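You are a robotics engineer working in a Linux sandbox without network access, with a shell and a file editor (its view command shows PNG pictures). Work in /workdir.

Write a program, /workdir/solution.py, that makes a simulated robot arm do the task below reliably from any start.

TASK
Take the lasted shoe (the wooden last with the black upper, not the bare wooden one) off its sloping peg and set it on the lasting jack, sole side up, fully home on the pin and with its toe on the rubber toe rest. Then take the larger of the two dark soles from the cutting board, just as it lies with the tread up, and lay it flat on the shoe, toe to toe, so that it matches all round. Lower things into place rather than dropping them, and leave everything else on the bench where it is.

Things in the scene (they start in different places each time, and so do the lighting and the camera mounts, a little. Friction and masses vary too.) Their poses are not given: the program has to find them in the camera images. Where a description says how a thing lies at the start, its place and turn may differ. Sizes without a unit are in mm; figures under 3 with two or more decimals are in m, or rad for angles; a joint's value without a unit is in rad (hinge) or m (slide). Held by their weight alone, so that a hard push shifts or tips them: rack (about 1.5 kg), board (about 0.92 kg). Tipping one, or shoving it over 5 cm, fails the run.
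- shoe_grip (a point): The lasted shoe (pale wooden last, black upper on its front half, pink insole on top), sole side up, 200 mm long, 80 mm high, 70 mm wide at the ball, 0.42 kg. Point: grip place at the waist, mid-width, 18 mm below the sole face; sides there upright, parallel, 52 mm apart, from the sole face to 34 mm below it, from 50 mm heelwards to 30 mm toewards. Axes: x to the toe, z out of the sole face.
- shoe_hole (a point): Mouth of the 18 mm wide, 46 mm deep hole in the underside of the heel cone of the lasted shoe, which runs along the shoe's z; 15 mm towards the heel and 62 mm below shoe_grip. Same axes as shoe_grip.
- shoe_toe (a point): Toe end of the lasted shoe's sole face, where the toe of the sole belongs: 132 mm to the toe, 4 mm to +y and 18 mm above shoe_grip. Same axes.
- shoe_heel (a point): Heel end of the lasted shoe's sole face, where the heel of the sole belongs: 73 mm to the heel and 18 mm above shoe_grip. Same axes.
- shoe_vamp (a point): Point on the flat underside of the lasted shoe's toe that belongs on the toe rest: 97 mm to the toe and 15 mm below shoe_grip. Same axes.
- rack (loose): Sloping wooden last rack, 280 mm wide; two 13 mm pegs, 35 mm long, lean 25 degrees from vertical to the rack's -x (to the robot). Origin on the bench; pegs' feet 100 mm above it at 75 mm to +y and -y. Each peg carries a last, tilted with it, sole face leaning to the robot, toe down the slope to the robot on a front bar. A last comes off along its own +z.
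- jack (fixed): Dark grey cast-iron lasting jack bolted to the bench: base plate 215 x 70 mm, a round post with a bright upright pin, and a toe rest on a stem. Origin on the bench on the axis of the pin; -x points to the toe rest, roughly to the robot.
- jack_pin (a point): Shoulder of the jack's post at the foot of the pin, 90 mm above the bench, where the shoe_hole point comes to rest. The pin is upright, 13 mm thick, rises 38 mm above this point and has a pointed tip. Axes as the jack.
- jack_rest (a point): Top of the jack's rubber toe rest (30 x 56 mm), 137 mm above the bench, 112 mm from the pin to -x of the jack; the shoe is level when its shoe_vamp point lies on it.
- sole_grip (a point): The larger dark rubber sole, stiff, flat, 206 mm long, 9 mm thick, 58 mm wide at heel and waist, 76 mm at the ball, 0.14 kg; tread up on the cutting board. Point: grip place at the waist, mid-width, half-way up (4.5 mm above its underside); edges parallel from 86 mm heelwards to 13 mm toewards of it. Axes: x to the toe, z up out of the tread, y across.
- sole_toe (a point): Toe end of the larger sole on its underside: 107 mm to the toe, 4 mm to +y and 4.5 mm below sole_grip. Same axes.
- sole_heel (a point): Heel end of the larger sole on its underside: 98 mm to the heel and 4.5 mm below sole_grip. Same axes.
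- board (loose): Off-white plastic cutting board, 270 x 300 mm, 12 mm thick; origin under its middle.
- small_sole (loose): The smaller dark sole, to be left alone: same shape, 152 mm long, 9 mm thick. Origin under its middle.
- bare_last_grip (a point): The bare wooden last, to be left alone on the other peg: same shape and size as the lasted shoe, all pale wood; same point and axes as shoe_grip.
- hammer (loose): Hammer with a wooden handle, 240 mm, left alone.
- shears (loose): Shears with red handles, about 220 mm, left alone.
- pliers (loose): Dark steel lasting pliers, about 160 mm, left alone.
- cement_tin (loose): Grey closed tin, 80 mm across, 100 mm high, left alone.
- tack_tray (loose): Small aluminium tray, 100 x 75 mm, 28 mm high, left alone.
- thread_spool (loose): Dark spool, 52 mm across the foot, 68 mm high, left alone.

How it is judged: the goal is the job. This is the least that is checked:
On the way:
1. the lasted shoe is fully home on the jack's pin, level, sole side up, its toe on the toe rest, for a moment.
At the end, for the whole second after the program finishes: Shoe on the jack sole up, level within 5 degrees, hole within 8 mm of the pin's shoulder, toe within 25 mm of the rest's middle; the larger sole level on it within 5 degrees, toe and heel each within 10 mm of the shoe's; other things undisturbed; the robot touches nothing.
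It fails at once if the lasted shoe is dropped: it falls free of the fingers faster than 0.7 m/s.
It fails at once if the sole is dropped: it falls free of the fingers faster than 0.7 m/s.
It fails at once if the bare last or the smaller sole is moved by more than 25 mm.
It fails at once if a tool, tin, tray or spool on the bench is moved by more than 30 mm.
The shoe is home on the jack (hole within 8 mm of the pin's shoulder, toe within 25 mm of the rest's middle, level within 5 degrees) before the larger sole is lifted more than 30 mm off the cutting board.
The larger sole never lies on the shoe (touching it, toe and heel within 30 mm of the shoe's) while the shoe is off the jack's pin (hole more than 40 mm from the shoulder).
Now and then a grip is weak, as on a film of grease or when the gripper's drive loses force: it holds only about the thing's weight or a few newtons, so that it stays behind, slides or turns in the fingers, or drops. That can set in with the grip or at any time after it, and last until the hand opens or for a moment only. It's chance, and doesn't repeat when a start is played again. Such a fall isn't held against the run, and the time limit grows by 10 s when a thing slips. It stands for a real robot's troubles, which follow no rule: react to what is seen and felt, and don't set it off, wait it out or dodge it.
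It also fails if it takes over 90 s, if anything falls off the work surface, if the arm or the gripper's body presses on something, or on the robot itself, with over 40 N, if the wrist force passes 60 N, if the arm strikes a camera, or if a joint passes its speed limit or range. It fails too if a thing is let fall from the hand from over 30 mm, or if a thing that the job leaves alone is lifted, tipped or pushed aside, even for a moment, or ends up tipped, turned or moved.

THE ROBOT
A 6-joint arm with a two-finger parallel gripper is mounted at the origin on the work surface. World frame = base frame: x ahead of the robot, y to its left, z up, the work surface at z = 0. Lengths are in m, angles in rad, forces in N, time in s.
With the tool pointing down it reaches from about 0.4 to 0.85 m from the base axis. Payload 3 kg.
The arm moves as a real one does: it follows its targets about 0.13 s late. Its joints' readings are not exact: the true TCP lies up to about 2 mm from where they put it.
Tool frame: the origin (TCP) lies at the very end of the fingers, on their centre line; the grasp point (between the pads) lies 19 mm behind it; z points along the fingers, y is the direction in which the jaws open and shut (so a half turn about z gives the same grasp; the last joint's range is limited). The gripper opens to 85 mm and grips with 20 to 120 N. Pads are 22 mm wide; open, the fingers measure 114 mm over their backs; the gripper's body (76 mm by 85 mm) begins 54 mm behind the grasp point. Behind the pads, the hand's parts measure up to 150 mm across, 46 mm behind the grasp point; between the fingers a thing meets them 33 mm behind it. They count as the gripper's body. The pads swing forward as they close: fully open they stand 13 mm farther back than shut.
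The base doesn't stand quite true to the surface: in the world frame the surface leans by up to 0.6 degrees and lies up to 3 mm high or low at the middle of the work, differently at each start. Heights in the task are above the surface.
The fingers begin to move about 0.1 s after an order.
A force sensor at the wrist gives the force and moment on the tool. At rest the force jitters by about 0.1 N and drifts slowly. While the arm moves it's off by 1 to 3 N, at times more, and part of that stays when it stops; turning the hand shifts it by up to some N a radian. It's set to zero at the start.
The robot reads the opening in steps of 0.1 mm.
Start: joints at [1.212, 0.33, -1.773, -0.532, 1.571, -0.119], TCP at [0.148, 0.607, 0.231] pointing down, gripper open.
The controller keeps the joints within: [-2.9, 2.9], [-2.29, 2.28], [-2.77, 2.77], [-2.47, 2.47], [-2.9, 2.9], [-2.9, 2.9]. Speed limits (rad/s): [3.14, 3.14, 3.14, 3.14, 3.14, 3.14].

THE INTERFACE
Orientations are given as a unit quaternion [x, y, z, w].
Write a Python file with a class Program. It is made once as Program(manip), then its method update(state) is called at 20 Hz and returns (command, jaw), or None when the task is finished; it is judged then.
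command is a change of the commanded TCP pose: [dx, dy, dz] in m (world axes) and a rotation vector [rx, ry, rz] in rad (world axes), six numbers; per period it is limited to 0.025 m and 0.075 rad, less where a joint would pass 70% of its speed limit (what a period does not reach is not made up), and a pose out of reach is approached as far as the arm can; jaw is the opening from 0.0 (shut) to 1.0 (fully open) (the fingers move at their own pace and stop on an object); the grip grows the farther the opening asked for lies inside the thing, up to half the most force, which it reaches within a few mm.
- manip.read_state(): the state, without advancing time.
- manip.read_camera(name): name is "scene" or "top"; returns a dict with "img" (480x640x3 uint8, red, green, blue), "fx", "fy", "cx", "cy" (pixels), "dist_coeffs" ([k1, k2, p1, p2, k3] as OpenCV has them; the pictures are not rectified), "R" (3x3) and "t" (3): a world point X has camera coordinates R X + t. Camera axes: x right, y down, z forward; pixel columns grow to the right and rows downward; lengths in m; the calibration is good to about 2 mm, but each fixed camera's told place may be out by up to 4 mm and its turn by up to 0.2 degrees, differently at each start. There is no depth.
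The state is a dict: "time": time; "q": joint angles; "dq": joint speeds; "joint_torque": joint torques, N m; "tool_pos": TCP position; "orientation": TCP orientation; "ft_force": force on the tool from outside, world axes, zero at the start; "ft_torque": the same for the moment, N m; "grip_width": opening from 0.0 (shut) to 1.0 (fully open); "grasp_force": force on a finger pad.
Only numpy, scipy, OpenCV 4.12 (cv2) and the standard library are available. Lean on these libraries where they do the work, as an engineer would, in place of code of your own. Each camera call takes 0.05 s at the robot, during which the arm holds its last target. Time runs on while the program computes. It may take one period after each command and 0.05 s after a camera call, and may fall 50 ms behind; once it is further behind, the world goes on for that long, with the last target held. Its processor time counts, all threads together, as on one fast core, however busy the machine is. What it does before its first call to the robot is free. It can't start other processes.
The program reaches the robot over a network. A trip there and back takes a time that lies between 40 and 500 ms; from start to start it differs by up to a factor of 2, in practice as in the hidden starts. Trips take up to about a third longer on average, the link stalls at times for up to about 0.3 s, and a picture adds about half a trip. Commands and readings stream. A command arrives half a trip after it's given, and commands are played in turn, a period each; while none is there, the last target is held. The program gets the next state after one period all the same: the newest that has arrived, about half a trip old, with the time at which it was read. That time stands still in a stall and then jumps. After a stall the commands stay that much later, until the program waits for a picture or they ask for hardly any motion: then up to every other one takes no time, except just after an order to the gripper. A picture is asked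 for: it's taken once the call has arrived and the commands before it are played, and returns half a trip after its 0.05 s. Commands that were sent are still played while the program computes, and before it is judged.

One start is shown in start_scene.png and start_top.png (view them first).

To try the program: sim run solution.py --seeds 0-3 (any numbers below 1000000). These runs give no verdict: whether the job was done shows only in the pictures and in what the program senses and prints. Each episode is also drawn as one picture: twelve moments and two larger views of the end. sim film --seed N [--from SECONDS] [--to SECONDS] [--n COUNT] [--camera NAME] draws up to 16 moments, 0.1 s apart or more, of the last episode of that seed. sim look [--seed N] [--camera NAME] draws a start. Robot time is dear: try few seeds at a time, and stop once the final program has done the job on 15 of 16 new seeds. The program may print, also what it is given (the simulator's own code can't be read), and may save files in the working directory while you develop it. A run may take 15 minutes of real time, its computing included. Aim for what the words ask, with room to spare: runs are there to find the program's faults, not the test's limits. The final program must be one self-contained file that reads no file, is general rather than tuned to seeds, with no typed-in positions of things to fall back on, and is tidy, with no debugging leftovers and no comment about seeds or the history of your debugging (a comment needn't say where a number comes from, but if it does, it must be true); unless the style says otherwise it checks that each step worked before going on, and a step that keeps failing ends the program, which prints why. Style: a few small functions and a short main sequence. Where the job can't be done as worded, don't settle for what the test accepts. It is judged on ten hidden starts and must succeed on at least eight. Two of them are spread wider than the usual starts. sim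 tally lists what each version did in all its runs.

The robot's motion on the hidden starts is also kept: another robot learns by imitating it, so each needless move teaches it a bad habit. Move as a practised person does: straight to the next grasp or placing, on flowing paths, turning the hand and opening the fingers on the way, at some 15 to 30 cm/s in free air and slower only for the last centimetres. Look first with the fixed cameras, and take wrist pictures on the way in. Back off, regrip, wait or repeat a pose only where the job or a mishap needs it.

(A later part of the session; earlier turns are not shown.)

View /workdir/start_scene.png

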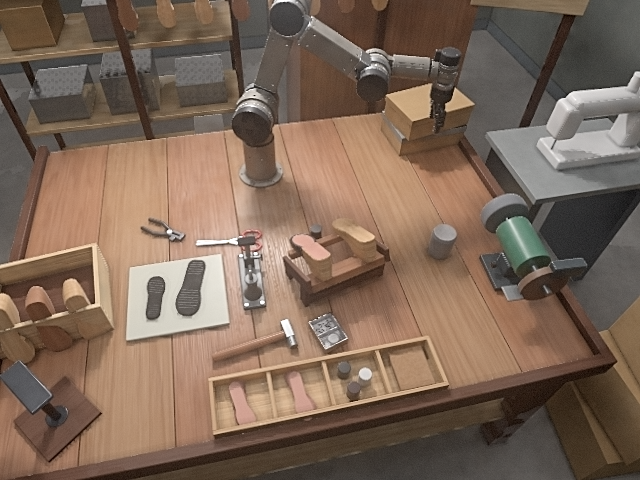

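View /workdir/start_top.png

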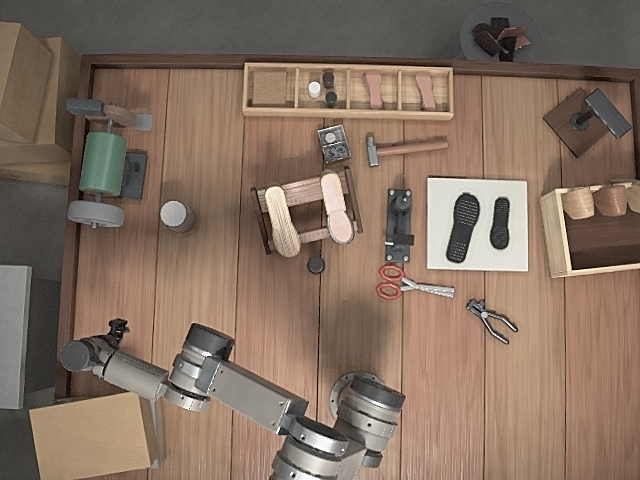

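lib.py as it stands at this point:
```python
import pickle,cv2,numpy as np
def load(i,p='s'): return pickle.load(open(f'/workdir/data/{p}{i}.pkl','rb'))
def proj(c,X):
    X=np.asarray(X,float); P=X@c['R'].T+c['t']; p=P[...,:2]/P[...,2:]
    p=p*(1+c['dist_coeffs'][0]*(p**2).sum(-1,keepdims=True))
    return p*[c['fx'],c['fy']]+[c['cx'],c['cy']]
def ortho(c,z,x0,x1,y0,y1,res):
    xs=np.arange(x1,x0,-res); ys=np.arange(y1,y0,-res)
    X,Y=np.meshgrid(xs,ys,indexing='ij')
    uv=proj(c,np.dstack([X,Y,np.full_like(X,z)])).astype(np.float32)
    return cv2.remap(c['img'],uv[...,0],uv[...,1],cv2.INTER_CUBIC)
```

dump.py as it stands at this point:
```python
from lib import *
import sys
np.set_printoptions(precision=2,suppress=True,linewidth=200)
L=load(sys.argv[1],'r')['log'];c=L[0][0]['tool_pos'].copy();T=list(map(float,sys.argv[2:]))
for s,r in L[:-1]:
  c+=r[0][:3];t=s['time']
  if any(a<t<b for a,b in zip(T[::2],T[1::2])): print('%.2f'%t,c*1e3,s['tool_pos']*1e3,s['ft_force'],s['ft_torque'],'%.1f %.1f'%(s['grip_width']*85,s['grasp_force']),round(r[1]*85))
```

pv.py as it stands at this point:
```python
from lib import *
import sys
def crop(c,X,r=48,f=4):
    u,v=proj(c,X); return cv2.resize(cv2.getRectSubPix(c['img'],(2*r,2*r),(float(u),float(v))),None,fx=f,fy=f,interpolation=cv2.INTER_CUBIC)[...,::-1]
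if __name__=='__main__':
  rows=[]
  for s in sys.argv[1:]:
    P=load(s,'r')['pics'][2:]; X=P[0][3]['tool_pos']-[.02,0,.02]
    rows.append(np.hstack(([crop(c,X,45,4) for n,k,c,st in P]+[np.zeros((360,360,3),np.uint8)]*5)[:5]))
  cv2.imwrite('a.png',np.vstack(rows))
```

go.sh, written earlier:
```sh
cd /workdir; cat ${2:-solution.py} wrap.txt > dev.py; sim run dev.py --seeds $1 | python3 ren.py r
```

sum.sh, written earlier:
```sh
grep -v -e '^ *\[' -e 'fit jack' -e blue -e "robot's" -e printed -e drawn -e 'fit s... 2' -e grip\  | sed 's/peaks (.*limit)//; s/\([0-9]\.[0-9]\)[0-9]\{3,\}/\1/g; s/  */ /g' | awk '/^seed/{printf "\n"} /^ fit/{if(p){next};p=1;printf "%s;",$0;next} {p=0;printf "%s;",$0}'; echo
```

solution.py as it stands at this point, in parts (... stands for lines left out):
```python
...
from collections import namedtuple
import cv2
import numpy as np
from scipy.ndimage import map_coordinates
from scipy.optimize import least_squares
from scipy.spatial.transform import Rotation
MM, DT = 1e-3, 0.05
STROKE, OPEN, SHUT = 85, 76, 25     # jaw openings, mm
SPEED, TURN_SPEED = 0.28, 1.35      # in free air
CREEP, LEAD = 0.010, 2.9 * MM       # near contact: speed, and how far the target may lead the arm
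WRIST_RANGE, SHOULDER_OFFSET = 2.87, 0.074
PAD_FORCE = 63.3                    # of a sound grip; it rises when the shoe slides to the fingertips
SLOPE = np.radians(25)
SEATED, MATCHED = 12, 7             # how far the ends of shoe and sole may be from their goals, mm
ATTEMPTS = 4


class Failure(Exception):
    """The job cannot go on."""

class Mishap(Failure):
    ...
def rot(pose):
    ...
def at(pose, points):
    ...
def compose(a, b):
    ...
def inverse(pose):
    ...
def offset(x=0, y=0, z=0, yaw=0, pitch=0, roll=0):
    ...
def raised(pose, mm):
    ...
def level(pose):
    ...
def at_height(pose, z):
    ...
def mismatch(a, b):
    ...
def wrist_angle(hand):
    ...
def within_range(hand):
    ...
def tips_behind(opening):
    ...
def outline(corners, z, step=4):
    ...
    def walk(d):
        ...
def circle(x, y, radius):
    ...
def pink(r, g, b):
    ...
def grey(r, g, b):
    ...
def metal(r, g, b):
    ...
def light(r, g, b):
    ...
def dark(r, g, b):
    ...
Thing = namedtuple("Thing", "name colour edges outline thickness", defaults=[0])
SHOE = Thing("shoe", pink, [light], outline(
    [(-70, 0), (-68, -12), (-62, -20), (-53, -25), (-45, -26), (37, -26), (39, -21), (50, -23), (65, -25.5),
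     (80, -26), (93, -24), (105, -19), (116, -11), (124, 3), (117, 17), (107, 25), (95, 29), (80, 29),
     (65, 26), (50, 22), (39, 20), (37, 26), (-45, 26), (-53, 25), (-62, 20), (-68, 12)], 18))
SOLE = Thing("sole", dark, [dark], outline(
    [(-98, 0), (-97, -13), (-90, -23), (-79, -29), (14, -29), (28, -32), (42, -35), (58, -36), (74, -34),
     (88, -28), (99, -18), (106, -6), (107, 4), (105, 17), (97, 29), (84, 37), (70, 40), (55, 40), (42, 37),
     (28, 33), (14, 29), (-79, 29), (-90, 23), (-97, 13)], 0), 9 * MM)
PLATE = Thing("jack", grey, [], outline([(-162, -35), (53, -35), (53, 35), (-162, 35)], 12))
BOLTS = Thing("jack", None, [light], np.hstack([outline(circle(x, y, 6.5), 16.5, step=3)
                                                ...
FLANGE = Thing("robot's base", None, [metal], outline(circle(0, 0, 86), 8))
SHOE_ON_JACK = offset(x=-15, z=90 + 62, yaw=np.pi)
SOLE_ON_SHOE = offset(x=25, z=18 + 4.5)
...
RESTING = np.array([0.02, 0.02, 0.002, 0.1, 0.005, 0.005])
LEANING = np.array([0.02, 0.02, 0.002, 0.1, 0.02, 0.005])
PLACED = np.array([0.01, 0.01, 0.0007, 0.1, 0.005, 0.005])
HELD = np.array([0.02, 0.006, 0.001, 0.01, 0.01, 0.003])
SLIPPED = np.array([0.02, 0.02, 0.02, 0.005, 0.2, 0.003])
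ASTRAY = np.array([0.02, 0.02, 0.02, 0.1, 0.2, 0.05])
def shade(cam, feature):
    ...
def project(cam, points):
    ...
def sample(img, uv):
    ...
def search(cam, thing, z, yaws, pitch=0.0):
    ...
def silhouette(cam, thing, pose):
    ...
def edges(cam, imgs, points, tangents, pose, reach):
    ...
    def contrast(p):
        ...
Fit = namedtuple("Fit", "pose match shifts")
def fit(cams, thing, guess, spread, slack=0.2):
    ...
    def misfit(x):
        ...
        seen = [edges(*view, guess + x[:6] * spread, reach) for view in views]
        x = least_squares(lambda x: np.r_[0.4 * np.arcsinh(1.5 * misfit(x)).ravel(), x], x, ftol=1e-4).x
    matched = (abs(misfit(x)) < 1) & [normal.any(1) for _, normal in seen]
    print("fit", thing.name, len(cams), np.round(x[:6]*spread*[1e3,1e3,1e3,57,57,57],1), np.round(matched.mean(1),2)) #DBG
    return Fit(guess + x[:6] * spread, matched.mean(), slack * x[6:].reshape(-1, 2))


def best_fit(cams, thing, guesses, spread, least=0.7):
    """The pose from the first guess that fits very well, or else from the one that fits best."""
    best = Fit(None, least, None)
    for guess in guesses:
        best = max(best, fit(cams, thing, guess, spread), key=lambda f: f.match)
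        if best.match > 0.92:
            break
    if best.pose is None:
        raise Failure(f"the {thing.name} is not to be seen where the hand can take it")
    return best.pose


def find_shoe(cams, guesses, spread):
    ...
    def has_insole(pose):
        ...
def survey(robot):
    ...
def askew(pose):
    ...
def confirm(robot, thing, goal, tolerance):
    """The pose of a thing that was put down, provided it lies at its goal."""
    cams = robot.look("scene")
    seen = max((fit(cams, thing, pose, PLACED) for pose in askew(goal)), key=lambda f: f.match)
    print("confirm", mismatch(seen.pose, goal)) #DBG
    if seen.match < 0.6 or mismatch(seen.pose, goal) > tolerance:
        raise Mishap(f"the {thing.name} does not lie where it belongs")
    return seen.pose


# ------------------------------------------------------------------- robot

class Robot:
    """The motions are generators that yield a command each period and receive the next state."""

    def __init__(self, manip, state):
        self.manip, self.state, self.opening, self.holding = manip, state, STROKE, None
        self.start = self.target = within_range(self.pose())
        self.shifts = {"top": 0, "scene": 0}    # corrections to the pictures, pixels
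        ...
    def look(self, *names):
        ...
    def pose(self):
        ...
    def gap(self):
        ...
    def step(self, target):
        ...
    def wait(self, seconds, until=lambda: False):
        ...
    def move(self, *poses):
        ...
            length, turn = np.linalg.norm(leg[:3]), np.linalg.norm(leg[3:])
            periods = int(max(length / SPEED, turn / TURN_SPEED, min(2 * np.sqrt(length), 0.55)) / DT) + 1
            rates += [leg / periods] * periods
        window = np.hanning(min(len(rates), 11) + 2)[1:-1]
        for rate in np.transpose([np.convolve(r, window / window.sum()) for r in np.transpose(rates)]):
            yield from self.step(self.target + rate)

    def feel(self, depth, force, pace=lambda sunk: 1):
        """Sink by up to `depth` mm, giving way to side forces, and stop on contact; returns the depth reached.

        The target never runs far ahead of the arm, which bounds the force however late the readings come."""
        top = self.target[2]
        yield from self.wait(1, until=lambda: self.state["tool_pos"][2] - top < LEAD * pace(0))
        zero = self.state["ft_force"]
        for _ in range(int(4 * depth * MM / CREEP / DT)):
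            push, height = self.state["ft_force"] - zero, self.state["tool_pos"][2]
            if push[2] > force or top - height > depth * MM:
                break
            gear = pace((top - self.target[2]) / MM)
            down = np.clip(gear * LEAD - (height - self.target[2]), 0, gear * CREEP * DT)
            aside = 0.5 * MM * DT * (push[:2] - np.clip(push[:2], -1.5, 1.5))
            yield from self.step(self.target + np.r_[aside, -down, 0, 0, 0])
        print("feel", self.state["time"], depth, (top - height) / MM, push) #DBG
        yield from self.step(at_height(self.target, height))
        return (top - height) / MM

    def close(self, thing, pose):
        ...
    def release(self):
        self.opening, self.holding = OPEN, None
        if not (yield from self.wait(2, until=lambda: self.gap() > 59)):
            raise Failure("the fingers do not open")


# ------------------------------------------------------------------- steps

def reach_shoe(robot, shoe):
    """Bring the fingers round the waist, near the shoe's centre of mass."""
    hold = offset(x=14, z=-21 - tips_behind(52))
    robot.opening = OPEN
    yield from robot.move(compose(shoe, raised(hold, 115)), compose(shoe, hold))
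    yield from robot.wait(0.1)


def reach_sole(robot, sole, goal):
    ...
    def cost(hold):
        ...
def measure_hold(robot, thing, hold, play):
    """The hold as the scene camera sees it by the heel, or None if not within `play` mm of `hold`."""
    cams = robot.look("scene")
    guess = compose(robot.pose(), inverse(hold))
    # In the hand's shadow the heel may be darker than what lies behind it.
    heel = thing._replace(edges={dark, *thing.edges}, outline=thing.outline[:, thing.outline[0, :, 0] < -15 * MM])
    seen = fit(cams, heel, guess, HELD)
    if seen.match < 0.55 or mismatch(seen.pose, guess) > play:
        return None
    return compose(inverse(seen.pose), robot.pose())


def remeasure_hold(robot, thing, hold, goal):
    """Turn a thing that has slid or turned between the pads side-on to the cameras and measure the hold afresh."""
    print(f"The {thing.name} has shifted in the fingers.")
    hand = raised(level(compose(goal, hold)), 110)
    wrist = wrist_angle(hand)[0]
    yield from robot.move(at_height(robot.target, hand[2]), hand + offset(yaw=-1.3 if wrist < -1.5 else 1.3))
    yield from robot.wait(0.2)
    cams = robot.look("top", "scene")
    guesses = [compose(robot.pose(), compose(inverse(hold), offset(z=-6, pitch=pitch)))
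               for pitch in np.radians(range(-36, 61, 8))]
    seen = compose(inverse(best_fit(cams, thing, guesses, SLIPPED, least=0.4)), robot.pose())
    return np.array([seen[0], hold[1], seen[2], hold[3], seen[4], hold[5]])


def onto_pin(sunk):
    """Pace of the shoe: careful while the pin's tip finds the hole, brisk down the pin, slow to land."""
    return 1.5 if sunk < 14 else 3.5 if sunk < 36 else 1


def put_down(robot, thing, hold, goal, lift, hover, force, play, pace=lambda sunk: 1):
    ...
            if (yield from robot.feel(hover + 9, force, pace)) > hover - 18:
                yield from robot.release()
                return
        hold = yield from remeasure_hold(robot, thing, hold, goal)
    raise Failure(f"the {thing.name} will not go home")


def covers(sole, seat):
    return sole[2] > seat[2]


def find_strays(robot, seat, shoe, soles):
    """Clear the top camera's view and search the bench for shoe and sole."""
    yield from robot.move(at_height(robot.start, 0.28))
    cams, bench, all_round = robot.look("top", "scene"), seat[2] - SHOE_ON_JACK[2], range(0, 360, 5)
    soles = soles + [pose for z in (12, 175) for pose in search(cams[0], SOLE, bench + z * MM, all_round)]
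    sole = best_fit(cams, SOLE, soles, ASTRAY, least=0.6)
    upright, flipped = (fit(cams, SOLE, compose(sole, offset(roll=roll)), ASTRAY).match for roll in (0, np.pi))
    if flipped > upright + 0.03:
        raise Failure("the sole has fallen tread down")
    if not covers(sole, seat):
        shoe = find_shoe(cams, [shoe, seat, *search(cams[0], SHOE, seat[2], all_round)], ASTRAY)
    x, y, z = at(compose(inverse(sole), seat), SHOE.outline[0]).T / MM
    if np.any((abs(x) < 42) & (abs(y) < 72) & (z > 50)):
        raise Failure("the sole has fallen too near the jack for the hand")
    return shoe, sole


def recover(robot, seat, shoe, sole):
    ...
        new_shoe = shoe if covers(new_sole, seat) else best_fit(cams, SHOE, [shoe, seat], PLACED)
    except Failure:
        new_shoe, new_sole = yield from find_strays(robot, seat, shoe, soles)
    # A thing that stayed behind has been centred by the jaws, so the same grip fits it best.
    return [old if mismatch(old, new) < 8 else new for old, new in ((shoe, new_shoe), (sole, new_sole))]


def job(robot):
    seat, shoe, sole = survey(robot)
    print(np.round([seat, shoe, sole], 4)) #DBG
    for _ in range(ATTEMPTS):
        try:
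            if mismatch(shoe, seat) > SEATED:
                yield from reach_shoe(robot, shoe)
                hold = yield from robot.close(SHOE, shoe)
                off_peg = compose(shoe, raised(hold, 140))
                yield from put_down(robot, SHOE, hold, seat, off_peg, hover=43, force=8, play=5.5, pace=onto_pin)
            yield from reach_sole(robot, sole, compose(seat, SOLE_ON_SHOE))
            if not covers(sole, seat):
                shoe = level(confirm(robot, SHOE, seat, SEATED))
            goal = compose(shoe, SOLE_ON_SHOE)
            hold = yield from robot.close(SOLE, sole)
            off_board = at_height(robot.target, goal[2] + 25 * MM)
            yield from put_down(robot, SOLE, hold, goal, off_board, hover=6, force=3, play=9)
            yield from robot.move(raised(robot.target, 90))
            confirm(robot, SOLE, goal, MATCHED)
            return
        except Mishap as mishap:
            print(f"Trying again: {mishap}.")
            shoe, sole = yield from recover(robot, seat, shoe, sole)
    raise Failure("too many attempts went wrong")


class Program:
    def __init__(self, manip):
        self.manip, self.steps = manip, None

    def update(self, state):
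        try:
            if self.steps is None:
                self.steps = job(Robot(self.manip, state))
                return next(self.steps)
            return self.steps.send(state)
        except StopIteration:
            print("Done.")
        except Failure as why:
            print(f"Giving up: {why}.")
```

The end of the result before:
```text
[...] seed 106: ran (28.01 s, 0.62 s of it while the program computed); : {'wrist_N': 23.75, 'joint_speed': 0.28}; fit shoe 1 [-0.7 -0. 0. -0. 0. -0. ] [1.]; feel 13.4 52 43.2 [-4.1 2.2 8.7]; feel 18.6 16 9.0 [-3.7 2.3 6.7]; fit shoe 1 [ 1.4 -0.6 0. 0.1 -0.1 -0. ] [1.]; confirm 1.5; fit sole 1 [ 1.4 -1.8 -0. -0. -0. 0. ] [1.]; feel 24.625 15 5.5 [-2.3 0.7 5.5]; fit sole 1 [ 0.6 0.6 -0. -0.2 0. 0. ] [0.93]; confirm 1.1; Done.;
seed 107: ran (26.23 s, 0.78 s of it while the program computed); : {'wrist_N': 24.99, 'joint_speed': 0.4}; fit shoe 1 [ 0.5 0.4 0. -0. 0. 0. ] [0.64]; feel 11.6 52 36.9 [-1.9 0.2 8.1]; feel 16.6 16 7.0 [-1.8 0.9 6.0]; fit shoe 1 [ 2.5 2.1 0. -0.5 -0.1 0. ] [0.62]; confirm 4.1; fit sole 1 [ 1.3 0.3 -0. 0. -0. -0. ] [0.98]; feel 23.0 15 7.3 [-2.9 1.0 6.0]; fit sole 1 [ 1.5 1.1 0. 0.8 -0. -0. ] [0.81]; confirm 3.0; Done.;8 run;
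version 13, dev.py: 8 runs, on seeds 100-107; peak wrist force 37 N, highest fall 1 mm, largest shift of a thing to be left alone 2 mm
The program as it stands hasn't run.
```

```bash
cd /workdir; cat > ev.py <<'E'
from lib import *
import sys
for i in sys.argv[1:]:
    L=load(i,'r')['log'][:-1];o=[];prev=None
    for (s,r) in L:
        g=s['grasp_force'];w=s['grip_width']*85
        if w<60 and r[1]<.4 and np.abs(s['ft_force'][2])<12 and (prev is None or abs(g-prev)>1.3): o.append('%.1f:%.0f/%.1f'%(s['time'],g,w));prev=g
    print(i,' '.join(o))
E
python3 ev.py 100 103 104 105 107; python3 dump.py 100 21.6 23.2; python3 pv.py 100 103 104 107
```

View /workdir/a.png

```text
100 4.5:0/54.8 4.5:63/51.2 18.1:61/55.4 18.4:63/55.0 22.3:14/57.1 22.3:11/57.1 22.4:62/53.5 36.2:64/55.0
103 4.2:2/53.6 4.3:63/51.1 9.6:64/51.1 25.7:62/55.2 25.9:64/55.0 25.9:33/55.9 26.0:22/56.8 26.0:19/56.8 26.1:16/56.8 26.2:0/54.8 32.5:63/55.4 32.6:62/55.2 32.8:63/54.9
104 4.7:0/54.8 4.7:63/51.1 7.5:40/51.4 7.5:70/51.1 9.7:71/51.1 9.8:70/51.1 34.3:8/57.2 34.3:62/55.2 34.7:63/54.9
105 4.2:0/54.8 4.3:63/51.1 6.7:65/51.1 22.5:63/55.5 22.6:62/55.3 22.9:63/55.0
107 5.3:0/57.2 5.3:62/51.2 8.3:65/51.1 17.8:62/55.3 22.9:64/55.0
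21.62 [558.05 -90.25 192.29] [557.14 -94.47 203.32] [ 1.27  3.6  -1.11] [ 0.04 -0.02 -0.  ] 55.0 63.5 25
21.68 [558.05 -90.25 192.29] [557.37 -93.45 200.04] [ 1.36  3.62 -1.94] [ 0.05 -0.02  0.01] 55.0 63.5 25
21.73 [558.05 -90.25 192.29] [557.49 -92.79 198.06] [ 1.45  3.8  -1.1 ] [ 0.05 -0.02  0.01] 55.0 63.5 25
21.78 [558.03 -90.24 192.11] [557.64 -91.99 195.99] [ 1.54  4.35 -0.89] [ 0.05 -0.02  0.  ] 55.0 63.5 25
22.11 [557.91 -90.22 191.35] [558.16 -90.05 193.08] [ 1.49  3.48 -0.95] [ 0.03 -0.02  0.01] 55.0 63.5 25
22.17 [557.65 -90.16 189.69] [558.19 -89.97 193.01] [ 1.48  3.51 -1.2 ] [ 0.04 -0.02 -0.01] 55.0 63.5 25
22.22 [557.26 -90.06 187.12] [558.2  -89.92 192.97] [ 1.55  3.57 -1.26] [ 0.03 -0.02  0.01] 55.0 63.5 25
22.28 [556.78 -89.95 183.97] [558.23 -89.89 192.94] [ 1.41  3.33 -0.93] [ 0.05 -0.02  0.  ] 57.1 13.6 25
22.32 [556.27 -89.83 180.64] [558.27 -89.89 192.93] [ 1.31  3.42 -0.79] [ 0.04 -0.01  0.01] 57.1 11.4 25
22.37 [555.78 -89.71 177.5 ] [558.41 -89.92 192.87] [ 2.34  3.21 -0.25] [ 0.05 -0.1   0.  ] 53.5 62.4 25
22.43 [555.39 -89.62 174.93] [558.1  -89.83 191.75] [ 1.39  3.55 -0.73] [ 0.04 -0.02  0.  ] 51.9 62.8 25
22.48 [555.13 -89.56 173.26] [557.85 -89.9  190.53] [ 1.65  3.65 -1.12] [ 0.03 -0.02 -0.  ] 51.5 62.6 25
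22.53 [555.02 -89.53 172.5 ] [557.44 -89.91 188.03] [ 1.28  4.36 -1.19] [ 0.05 -0.02 -0.  ] 51.1 62.5 25
22.58 [554.99 -89.52 172.32] [557.02 -89.79 185.27] [ 1.46  3.69 -1.03] [ 0.05 -0.02  0.01] 50.9 62.5 25
22.63 [554.99 -89.52 172.32] [556.53 -89.64 182.22] [ 1.82  4.28 -0.03] [ 0.04 -0.02  0.01] 50.7 62.5 25
22.68 [554.99 -89.52 172.32] [556.13 -89.52 179.72] [ 0.87  2.82 -0.62] [ 0.05 -0.02 -0.  ] 50.7 62.5 25
22.73 [554.99 -89.52 172.32] [555.73 -89.4  177.12] [ 1.95  2.81 -0.77] [ 0.02 -0.01  0.02] 50.6 62.4 25
22.77 [554.99 -89.52 172.3 ] [555.45 -89.32 175.2 ] [ 1.15  3.29 -1.37] [ 0.03 -0.02  0.  ] 50.6 62.3 25
22.82 [554.99 -89.52 174.49] [555.6  -89.49 174.49] [-2.23  1.33 17.41] [-1.04  0.58 -0.1 ] 44.3 16.2 25
22.88 [554.99 -89.52 174.49] [556.8  -89.78 175.75] [-0.05 12.76 28.72] [ 1.97  0.23 -0.07] 35.2 14.7 76
22.92 [554.99 -89.52 174.49] [557.28 -89.54 176.2 ] [-5.5  16.92 37.89] [2.76 1.2  0.03] 30.0 18.6 76
22.98 [554.99 -89.52 174.49] [557.61 -89.54 176.52] [-4.64 11.21 35.63] [1.66 1.18 0.03] 25.6 17.7 76
23.02 [554.99 -89.52 174.49] [557.61 -89.55 176.52] [-4.09 11.04 35.97] [1.65 1.1  0.02] 25.4 17.9 76
23.07 [554.99 -89.52 174.49] [557.61 -89.55 176.53] [-4.21 11.2  35.95] [1.64 1.09 0.04] 25.4 17.9 76
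23.13 [554.99 -89.52 174.49] [557.61 -89.55 176.52] [-4.19 11.28 36.  ] [1.64 1.09 0.02] 25.4 17.9 76
23.18 [554.99 -89.52 174.49] [557.51 -89.72 176.42] [ 3.69  1.35 16.68] [-0.45 -0.31 -0.01] 28.8 7.9 76
```

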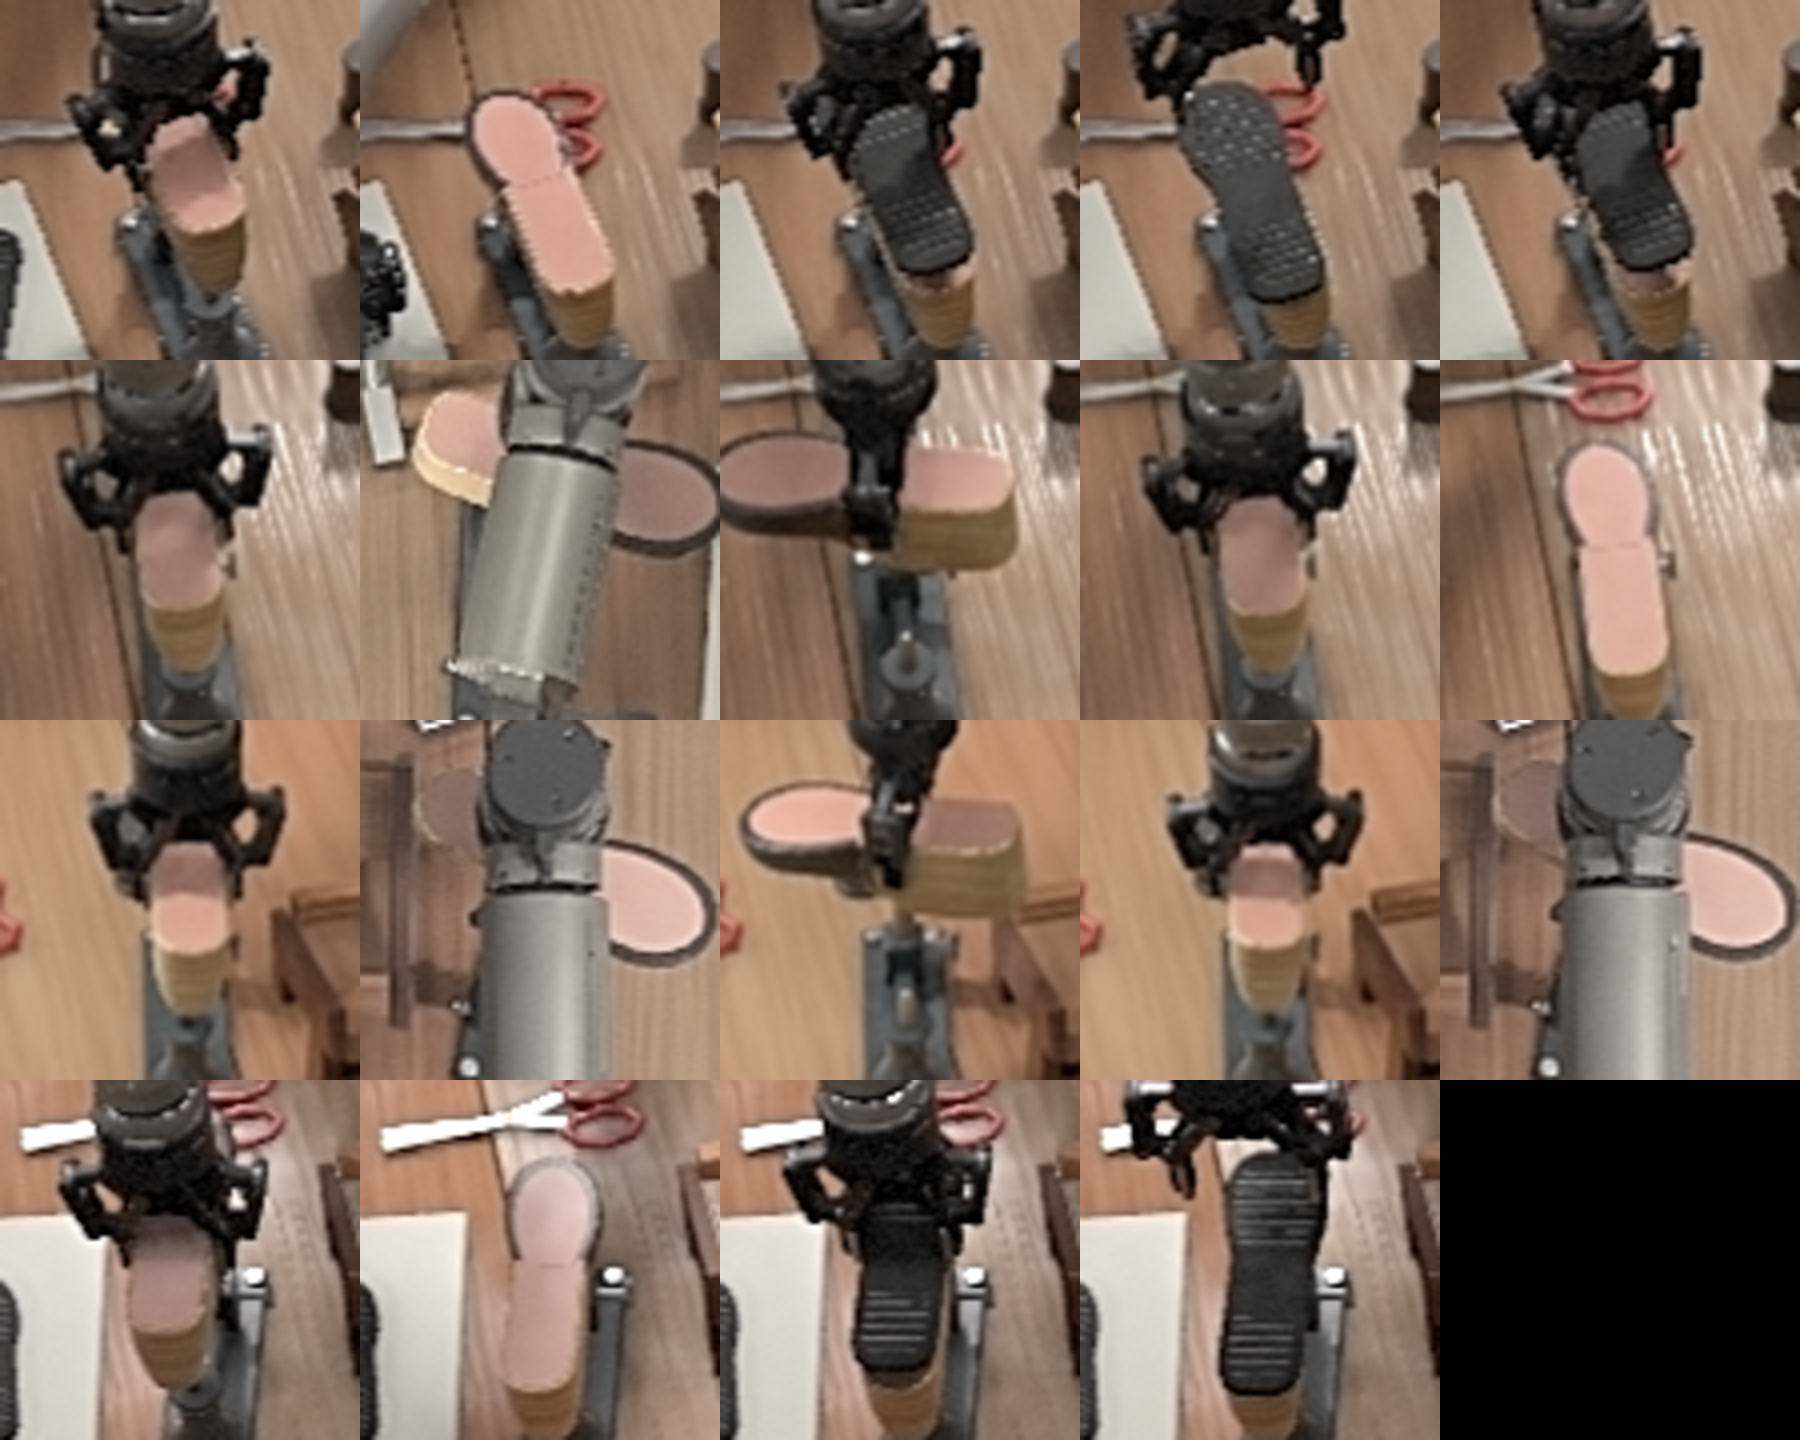

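```bash
cd /workdir; python3 - <<'E'
s=open('solution.py').read()
def rep(a,b):
    global s
    assert s.count(a)==1,(a,s.count(a)); s=s.replace(a,b)
def between(a,b,new):
    global s
    i=s.index(a); j=s.index(b,i); s=s[:i]+new+s[j:]
rep('spread, least=0.7)','spread, least=0.58)')
rep('soles, ASTRAY, least=0.6)','soles, ASTRAY)')
rep('if seen.match < 0.6 or mismatch(seen.pose, goal)','if seen.match < 0.5 or mismatch(seen.pose, goal)')
rep('MATCHED = 12, 7 ','MATCHED = 12, 6 ')
rep('def feel(self, depth, force, pace=lambda sunk: 1):','def feel(self, depth, force, pace=steady):')
rep('class Robot:','''def steady(sunk):
    return 1


def down_the_pin(sunk):
    """Pace by depth in mm: careful while the pin's tip finds the hole, brisk down the pin, slow to land."""
    return 1.5 if sunk < 14 else 3.5 if sunk < 36 else 1


class Robot:''')
rep('def reach_shoe(','''# hover: height from which to feel down, mm; force: that counts as contact; play: how far a sound hold may seem
# off along and across, mm; trim: which of the two to correct. The shoe needs no correction along its length,
# because there the cameras' error is the same at the rack and at the jack.
Landing = namedtuple("Landing", "hover force pace play trim")
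ON_JACK = Landing(hover=43, force=8, pace=down_the_pin, play=(3.7, 7), trim=offset(y=1) > 0)
ON_SHOE = Landing(hover=6, force=3, pace=steady, play=(9, 8), trim=offset(x=1, y=1) > 0)


def reach_shoe(''')
rep("or None if not within `play` mm of `hold`.","or None if not within `play` mm of `hold`.")
between('    if seen.match < 0.55 or','def remeasure_hold(','''    new = compose(inverse(seen.pose), robot.pose())
    print("hold", np.round((new - hold)[:2] * 1e3, 1), round(seen.match, 2)) #DBG
    return new if seen.match > 0.55 and all(abs(new - hold)[:2] / MM < play) else None


''')
between('def onto_pin(','def covers(','''def put_down(robot, thing, hold, lift, goal, landing):
    """Carry the thing by way of `lift` over its goal, check the hold, feel down and let go."""
    for attempt in range(ATTEMPTS):
        over = raised(compose(goal, hold), landing.hover + 20)
        above = at_height(over, max(lift[2], over[2] + 20 * MM))
        yield from robot.move(*([above, over] if attempt else [lift, above, over]))
        yield from robot.wait(0.1)
        seen = measure_hold(robot, thing, hold, landing.play)
        slid = thing is SHOE and robot.state["grasp_force"] > PAD_FORCE + 1.5
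        if attempt or not (seen is None or slid):
            hold = hold if seen is None else np.where(landing.trim, seen, hold)
            yield from robot.move(raised(compose(goal, hold), landing.hover))
            depth = yield from robot.feel(landing.hover + 9, landing.force, landing.pace)
            if depth > landing.hover - 18:      # any higher, the pin has missed the hole
                yield from robot.release()
                return
        hold = yield from remeasure_hold(robot, thing, hold, goal)
    raise Failure(f"the {thing.name} will not go home")


''')
between('def job(','class Program','''def job(robot):
    seat, shoe, sole = survey(robot)
    for _ in range(ATTEMPTS):
        try:
            if mismatch(shoe, seat) > SEATED:
                yield from reach_shoe(robot, shoe)
                hold = yield from robot.close(SHOE, shoe)
                yield from put_down(robot, SHOE, hold, compose(shoe, raised(hold, 140)), seat, ON_JACK)
            yield from reach_sole(robot, sole, compose(seat, SOLE_ON_SHOE))
            if not covers(sole, seat):          # this look costs no time: the fingers are closing meanwhile
                shoe = level(confirm(robot, SHOE, seat, SEATED))
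            goal = compose(shoe, SOLE_ON_SHOE)
            hold = yield from robot.close(SOLE, sole)
            yield from put_down(robot, SOLE, hold, at_height(robot.target, goal[2] + 25 * MM), goal, ON_SHOE)
            yield from robot.move(raised(robot.target, 90))
            sole = confirm(robot, SOLE, goal, MATCHED)
        except Mishap as mishap:
            print(f"Mishap: {mishap}.")
            shoe, sole = yield from recover(robot, seat, shoe, sole)
        error = mismatch(sole, compose(shoe, SOLE_ON_SHOE))
        if error <= MATCHED and mismatch(shoe, seat) <= SEATED:
            print(f"Done: the shoe is on the jack and the sole matches it within {error:.1f} mm.")
            return
    raise Failure("too many attempts went wrong")


''')
rep('''        except StopIteration:
            print("Done.")
        except Failure as why:
            print(f"Giving up: {why}.")
''','''        except StopIteration:
            return None
        except Failure as why:
            print(f"Giving up: {why}.")
            return None
''')
rep("# this look costs no time: the fingers are closing meanwhile","# the fingers close during this look")
open('solution_dbg.py','w').write(s)
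open('solution.py','w').write(''.join(l for l in s.splitlines(True) if '#DBG' not in l))
E
bash go.sh 6,108-114 solution_dbg.py 2>&1 | grep -v ' fit '| bash sum.sh; sim tally | tail -2
```

```text

seed 6: ran (27.96 s, 0.7 s of it while the program computed); : {'wrist_N': 31.7, 'joint_speed': 0.26}; hold [1.2 0.7] 0.67; feel 13.2 52 44.7 [-3.6 2.4 8.3]; feel 18.4 16 7.9 [-2.0 0.9 7.0]; confirm 4.4; hold [ 0.1 -0.4] 1.0; feel 24.525 15 5.6 [-2.7 1.0 4.4]; confirm 1.8; Done: the shoe is on the jack and the sole matches it within 1.8 mm.;
seed 108: ran (25.96 s, 0.61 s of it while the program computed); : {'wrist_N': 29.33, 'joint_speed': 0.31}; hold [-0.4 2. ] 1.0; feel 11.625 52 42.4 [-3.9 0.8 8.7]; feel 16.9 16 9.1 [-3.3 2.0 8.9 ]; confirm 1.3; hold [ 2.8 -1.5] 0.82; feel 22.7 15 3.5 [-0.8 0.1 3.8]; confirm 3.6; Done: the shoe is on the jack and the sole matches it within 3.7 mm.;
seed 109: ran (35.43 s, 2.24 s of it while the program computed); : {'wrist_N': 17.45, 'joint_speed': 0.41}; hold [ 3.9 -1.2] 0.81; The shoe has shifted in the fingers.; hold [-0.5 1.7] 0.78; feel 15.0 52 12.9 [-5.0 8.2 8.0]; The shoe has shifted in the fingers.; hold [ 0.9 -0.8] 0.67; feel 22.8 52 12.3 [-5.2 8.1 8.0]; The shoe has shifted in the fingers.; hold [-0. 0.6] 0.78; feel 30.7 52 13.2 [-5.6 8.3 8.4]; The shoe has shifted in the fingers.; Giving up: the shoe will not go home.;
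seed 110: ran (31.42 s, 1.17 s of it while the program computed); : {'wrist_N': 26.67, 'joint_speed': 0.41}; hold [4. 1.4] 1.0; The shoe has shifted in the fingers.; hold [-5.3 4.3] 1.0; feel 16.9 52 42.6 [0.1 0.5 8.1]; feel 21.95 16 5.6 [-4.6 3.2 8.7]; confirm 2.4; hold [3.8 1.6] 1.0; feel 28.1 15 4.8 [-2.2 1.3 3.7]; confirm 2.0; Done: the shoe is on the jack and the sole matches it within 2.1 mm.;
seed 111: ran (25.57 s, 0.59 s of it while the program computed); : {'wrist_N': 26.79, 'joint_speed': 0.28}; hold [-0.9 -0.8] 0.81; feel 11.1 52 38.8 [-1.6 2.2 8.5]; feel 16.25 16 7.0 [-2.3 1.3 6.4 ]; confirm 1.9; hold [ 0.3 -0.7] 0.98; feel 22.475 15 5.5 [-3.4 -0.3 7.5]; confirm 2.6; Done: the shoe is on the jack and the sole matches it within 2.6 mm.;
seed 112: ran (27.07 s, 0.66 s of it while the program computed); : {'wrist_N': 20.18, 'joint_speed': 0.43}; hold [-0.4 2.1] 0.89; feel 12.4 52 44.3 [-2.3 2.8 8.2]; feel 17.6 16 8.3 [-2.2 0.2 4.5]; confirm 3.0; hold [-0.7 -0.7] 0.84; feel 23.7 15 7.6 [-2.2 -0.1 5.1]; confirm 3.0; Done: the shoe is on the jack and the sole matches it within 3.0 mm.;
seed 113: ran (54.57 s, 1.85 s of it while the program computed); : {'wrist_N': 19.96, 'joint_speed': 0.41}; hold [-3.9 3. ] 0.75; The shoe has shifted in the fingers.; hold [-1.1 0.2] 0.64; feel 17.9 52 43.7 [-1.0 -0.4 8.5]; feel 22.7 16 8.3 [-1.0 0.3 3.5]; confirm 20.8; Mishap: the shoe does not lie where it belongs.; feel 37.7 16 8.3 [-3.3 2.1 8.9]; confirm 21.0; Mishap: the shoe does not lie where it belongs.; feel 43.9 16 8.3 [-2.9 1.8 8.2]; confirm 20.5; Mishap: the shoe does not lie where it belongs.; feel 50.2 16 8.3 [-3.1 1.0 5.4]; confirm 20.8; Mishap: the shoe does not lie where it belongs.; Giving up: too many attempts went wrong.;
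seed 114: ran (30.73 s, 0.61 s of it while the program computed); : {'wrist_N': 23.35, 'joint_speed': 0.49}; Mishap: the shoe slipped out of the fingers.; hold [1.4 1.6] 0.97; feel 15.1 52 41.4 [-6.2 1.1 16.6]; feel 20.0 16 8.4 [-1.3 0.5 5.5 ]; confirm 0.5; hold [-0.1 1.4] 1.0; feel 27.4 15 6.0 [-2.1 -0.6 4.8]; confirm 2.3; Done: the shoe is on the jack and the sole matches it within 2.3 mm.;8 run;
version 14, dev.py: 8 runs, on seeds 6,108-114; peak wrist force 32 N, highest fall 1 mm, largest shift of a thing to be left alone 4 mm
The program as it stands hasn't run.
```

```bash
cd /workdir; python3 ev.py 109 110 111 113 114; for s in 109 113 110; do cp data/r$s.pkl data/bad$s.pkl; done; cat > t9.py <<'E'
import solution_dbg as S,sys
from solution_dbg import *
from lib import load
np.set_printoptions(precision=3,suppress=True,linewidth=220)
class M:
    def __init__(s,P): s.P=P
    def read_camera(s,n): return s.P[n!='top'][2]
    def read_state(s): return s.P[1][3]
def draw(c,T,p,r=50,f=5):
    im=cv2.resize(c['img'],None,fx=f,fy=f,interpolation=cv2.INTER_CUBIC)[...,::-1].copy()
    uv=project(c,at(p,T.outline[0]))*f+(f-1)/2
    for u in uv: cv2.circle(im,tuple(map(int,u)),1,(0,255,0),-1)
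    u,v=uv.mean(0).astype(int);return im[v-225:v+225,u-180:u+180]
o=[]
for i in (109,113,110):
    print(i);L=load(i,'bad');r=Robot(M(L['pics']),L['log'][0][0]);seat,shoe,sole=survey(r);print(r.shifts,seat,shoe)
    C=[dict(c,shift=r.shifts[n]) for n,k,c,st in L['pics']];jack=compose(seat,inverse(SHOE_ON_JACK))
    k=[j for j,p in enumerate(L['pics']) if p[3]['tool_pos'][2]<.03]
    o.append(np.hstack([draw(C[0],SHOE,shoe),draw(C[1],SHOE,shoe),draw(C[0],BOLTS,jack),draw(C[1],BOLTS,jack),draw(C[k[0] if k else 2],SHOE,seat)]))
cv2.imwrite('a.png',np.vstack(o))
E
python3 t9.py
```

View /workdir/a.png

```text
109 3.9:0/59.7 4.0:63/51.2 15.3:65/51.1 32.3:66/51.1
110 4.4:0/53.6 4.5:63/51.1 16.9:64/51.1 22.9:72/55.4 23.2:73/54.9
111 4.3:0/58.4 4.3:62/51.2 5.6:64/51.1 17.4:62/55.2 17.6:64/55.0
113 4.3:0/54.8 4.4:63/51.1
114 3.7:0/59.7 3.8:3/52.3 3.8:62/51.1 4.0:44/51.4 4.1:34/51.4 4.2:31/51.4 4.2:27/51.4 4.3:22/51.4 4.3:17/51.4 4.4:27/51.0 4.4:31/49.8 4.5:0/43.4 7.9:4/52.3 8.0:62/51.1 27.5:64/55.0
109
fit robot's base 1 [0. 0. 0. 0. 0. 0.] [0.26]
fit robot's base 1 [0. 0. 0. 0. 0. 0.] [0.67]
fit jack 2 [ 0.6  3.3  0.4 -0.8  0.   0. ] [1.   0.68]
blue [np.float32(0.93), np.float32(0.9)]
fit shoe 2 [-2.3 -2.  -2.9 -2.1 -0.4 -0.1] [0.94 0.98]
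fit sole 2 [-1.   2.4  3.1 -1.3 -0.  -0. ] [0.99 0.98]
{'top': array([0.999, 0.13 ]), 'scene': array([ 1.824, -0.806])} [ 0.502  0.055  0.152 -2.596  0.     0.   ] [ 0.4    0.402  0.147  3.733  0.43  -0.001]
113
fit robot's base 1 [0. 0. 0. 0. 0. 0.] [0.49]
fit robot's base 1 [0. 0. 0. 0. 0. 0.] [0.7]
fit jack 2 [ 1.  -2.5  1.1  0.5  0.  -0. ] [1.   0.88]
blue [np.float32(0.92), np.float32(0.9)]
fit shoe 2 [-5.7 -1.9 -0.4 -1.8 -0.2 -0. ] [1.   0.93]
fit sole 2 [ 0.5  0.5 -0.4  0.1  0.   0. ] [1. 1.]
{'top': array([-0.211, -1.093]), 'scene': array([-0.173, -0.763])} [ 0.533 -0.056  0.153  2.731  0.     0.   ] [ 0.548  0.35   0.151  3.18   0.433 -0.   ]
110
fit robot's base 1 [0. 0. 0. 0. 0. 0.] [0.28]
fit robot's base 1 [0. 0. 0. 0. 0. 0.] [0.73]
fit jack 2 [ 6.6  1.6 -2.4 -0.1 -0.   0. ] [1.   0.71]
blue [np.float32(0.92), np.float32(0.9)]
fit shoe 2 [ 3.3 -0.8 -2.4 -1.6 -0.2 -0. ] [0.92 0.8 ]
blue [np.float32(0.98), np.float32(0.8)]
blue [np.float32(0.97), np.float32(0.95)]
fit shoe 2 [-7.6 -7.8  0.1 -4.8  0.   0. ] [0.22 0.11]
fit sole 2 [ 2.1  1.4 -0.6  0.7 -0.  -0. ] [1. 1.]
{'top': array([0.077, 0.802]), 'scene': array([1.014, 1.982])} [ 0.659 -0.021  0.15  -2.655  0.     0.   ] [ 0.553  0.251  0.145  3.183  0.433 -0.001]
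```

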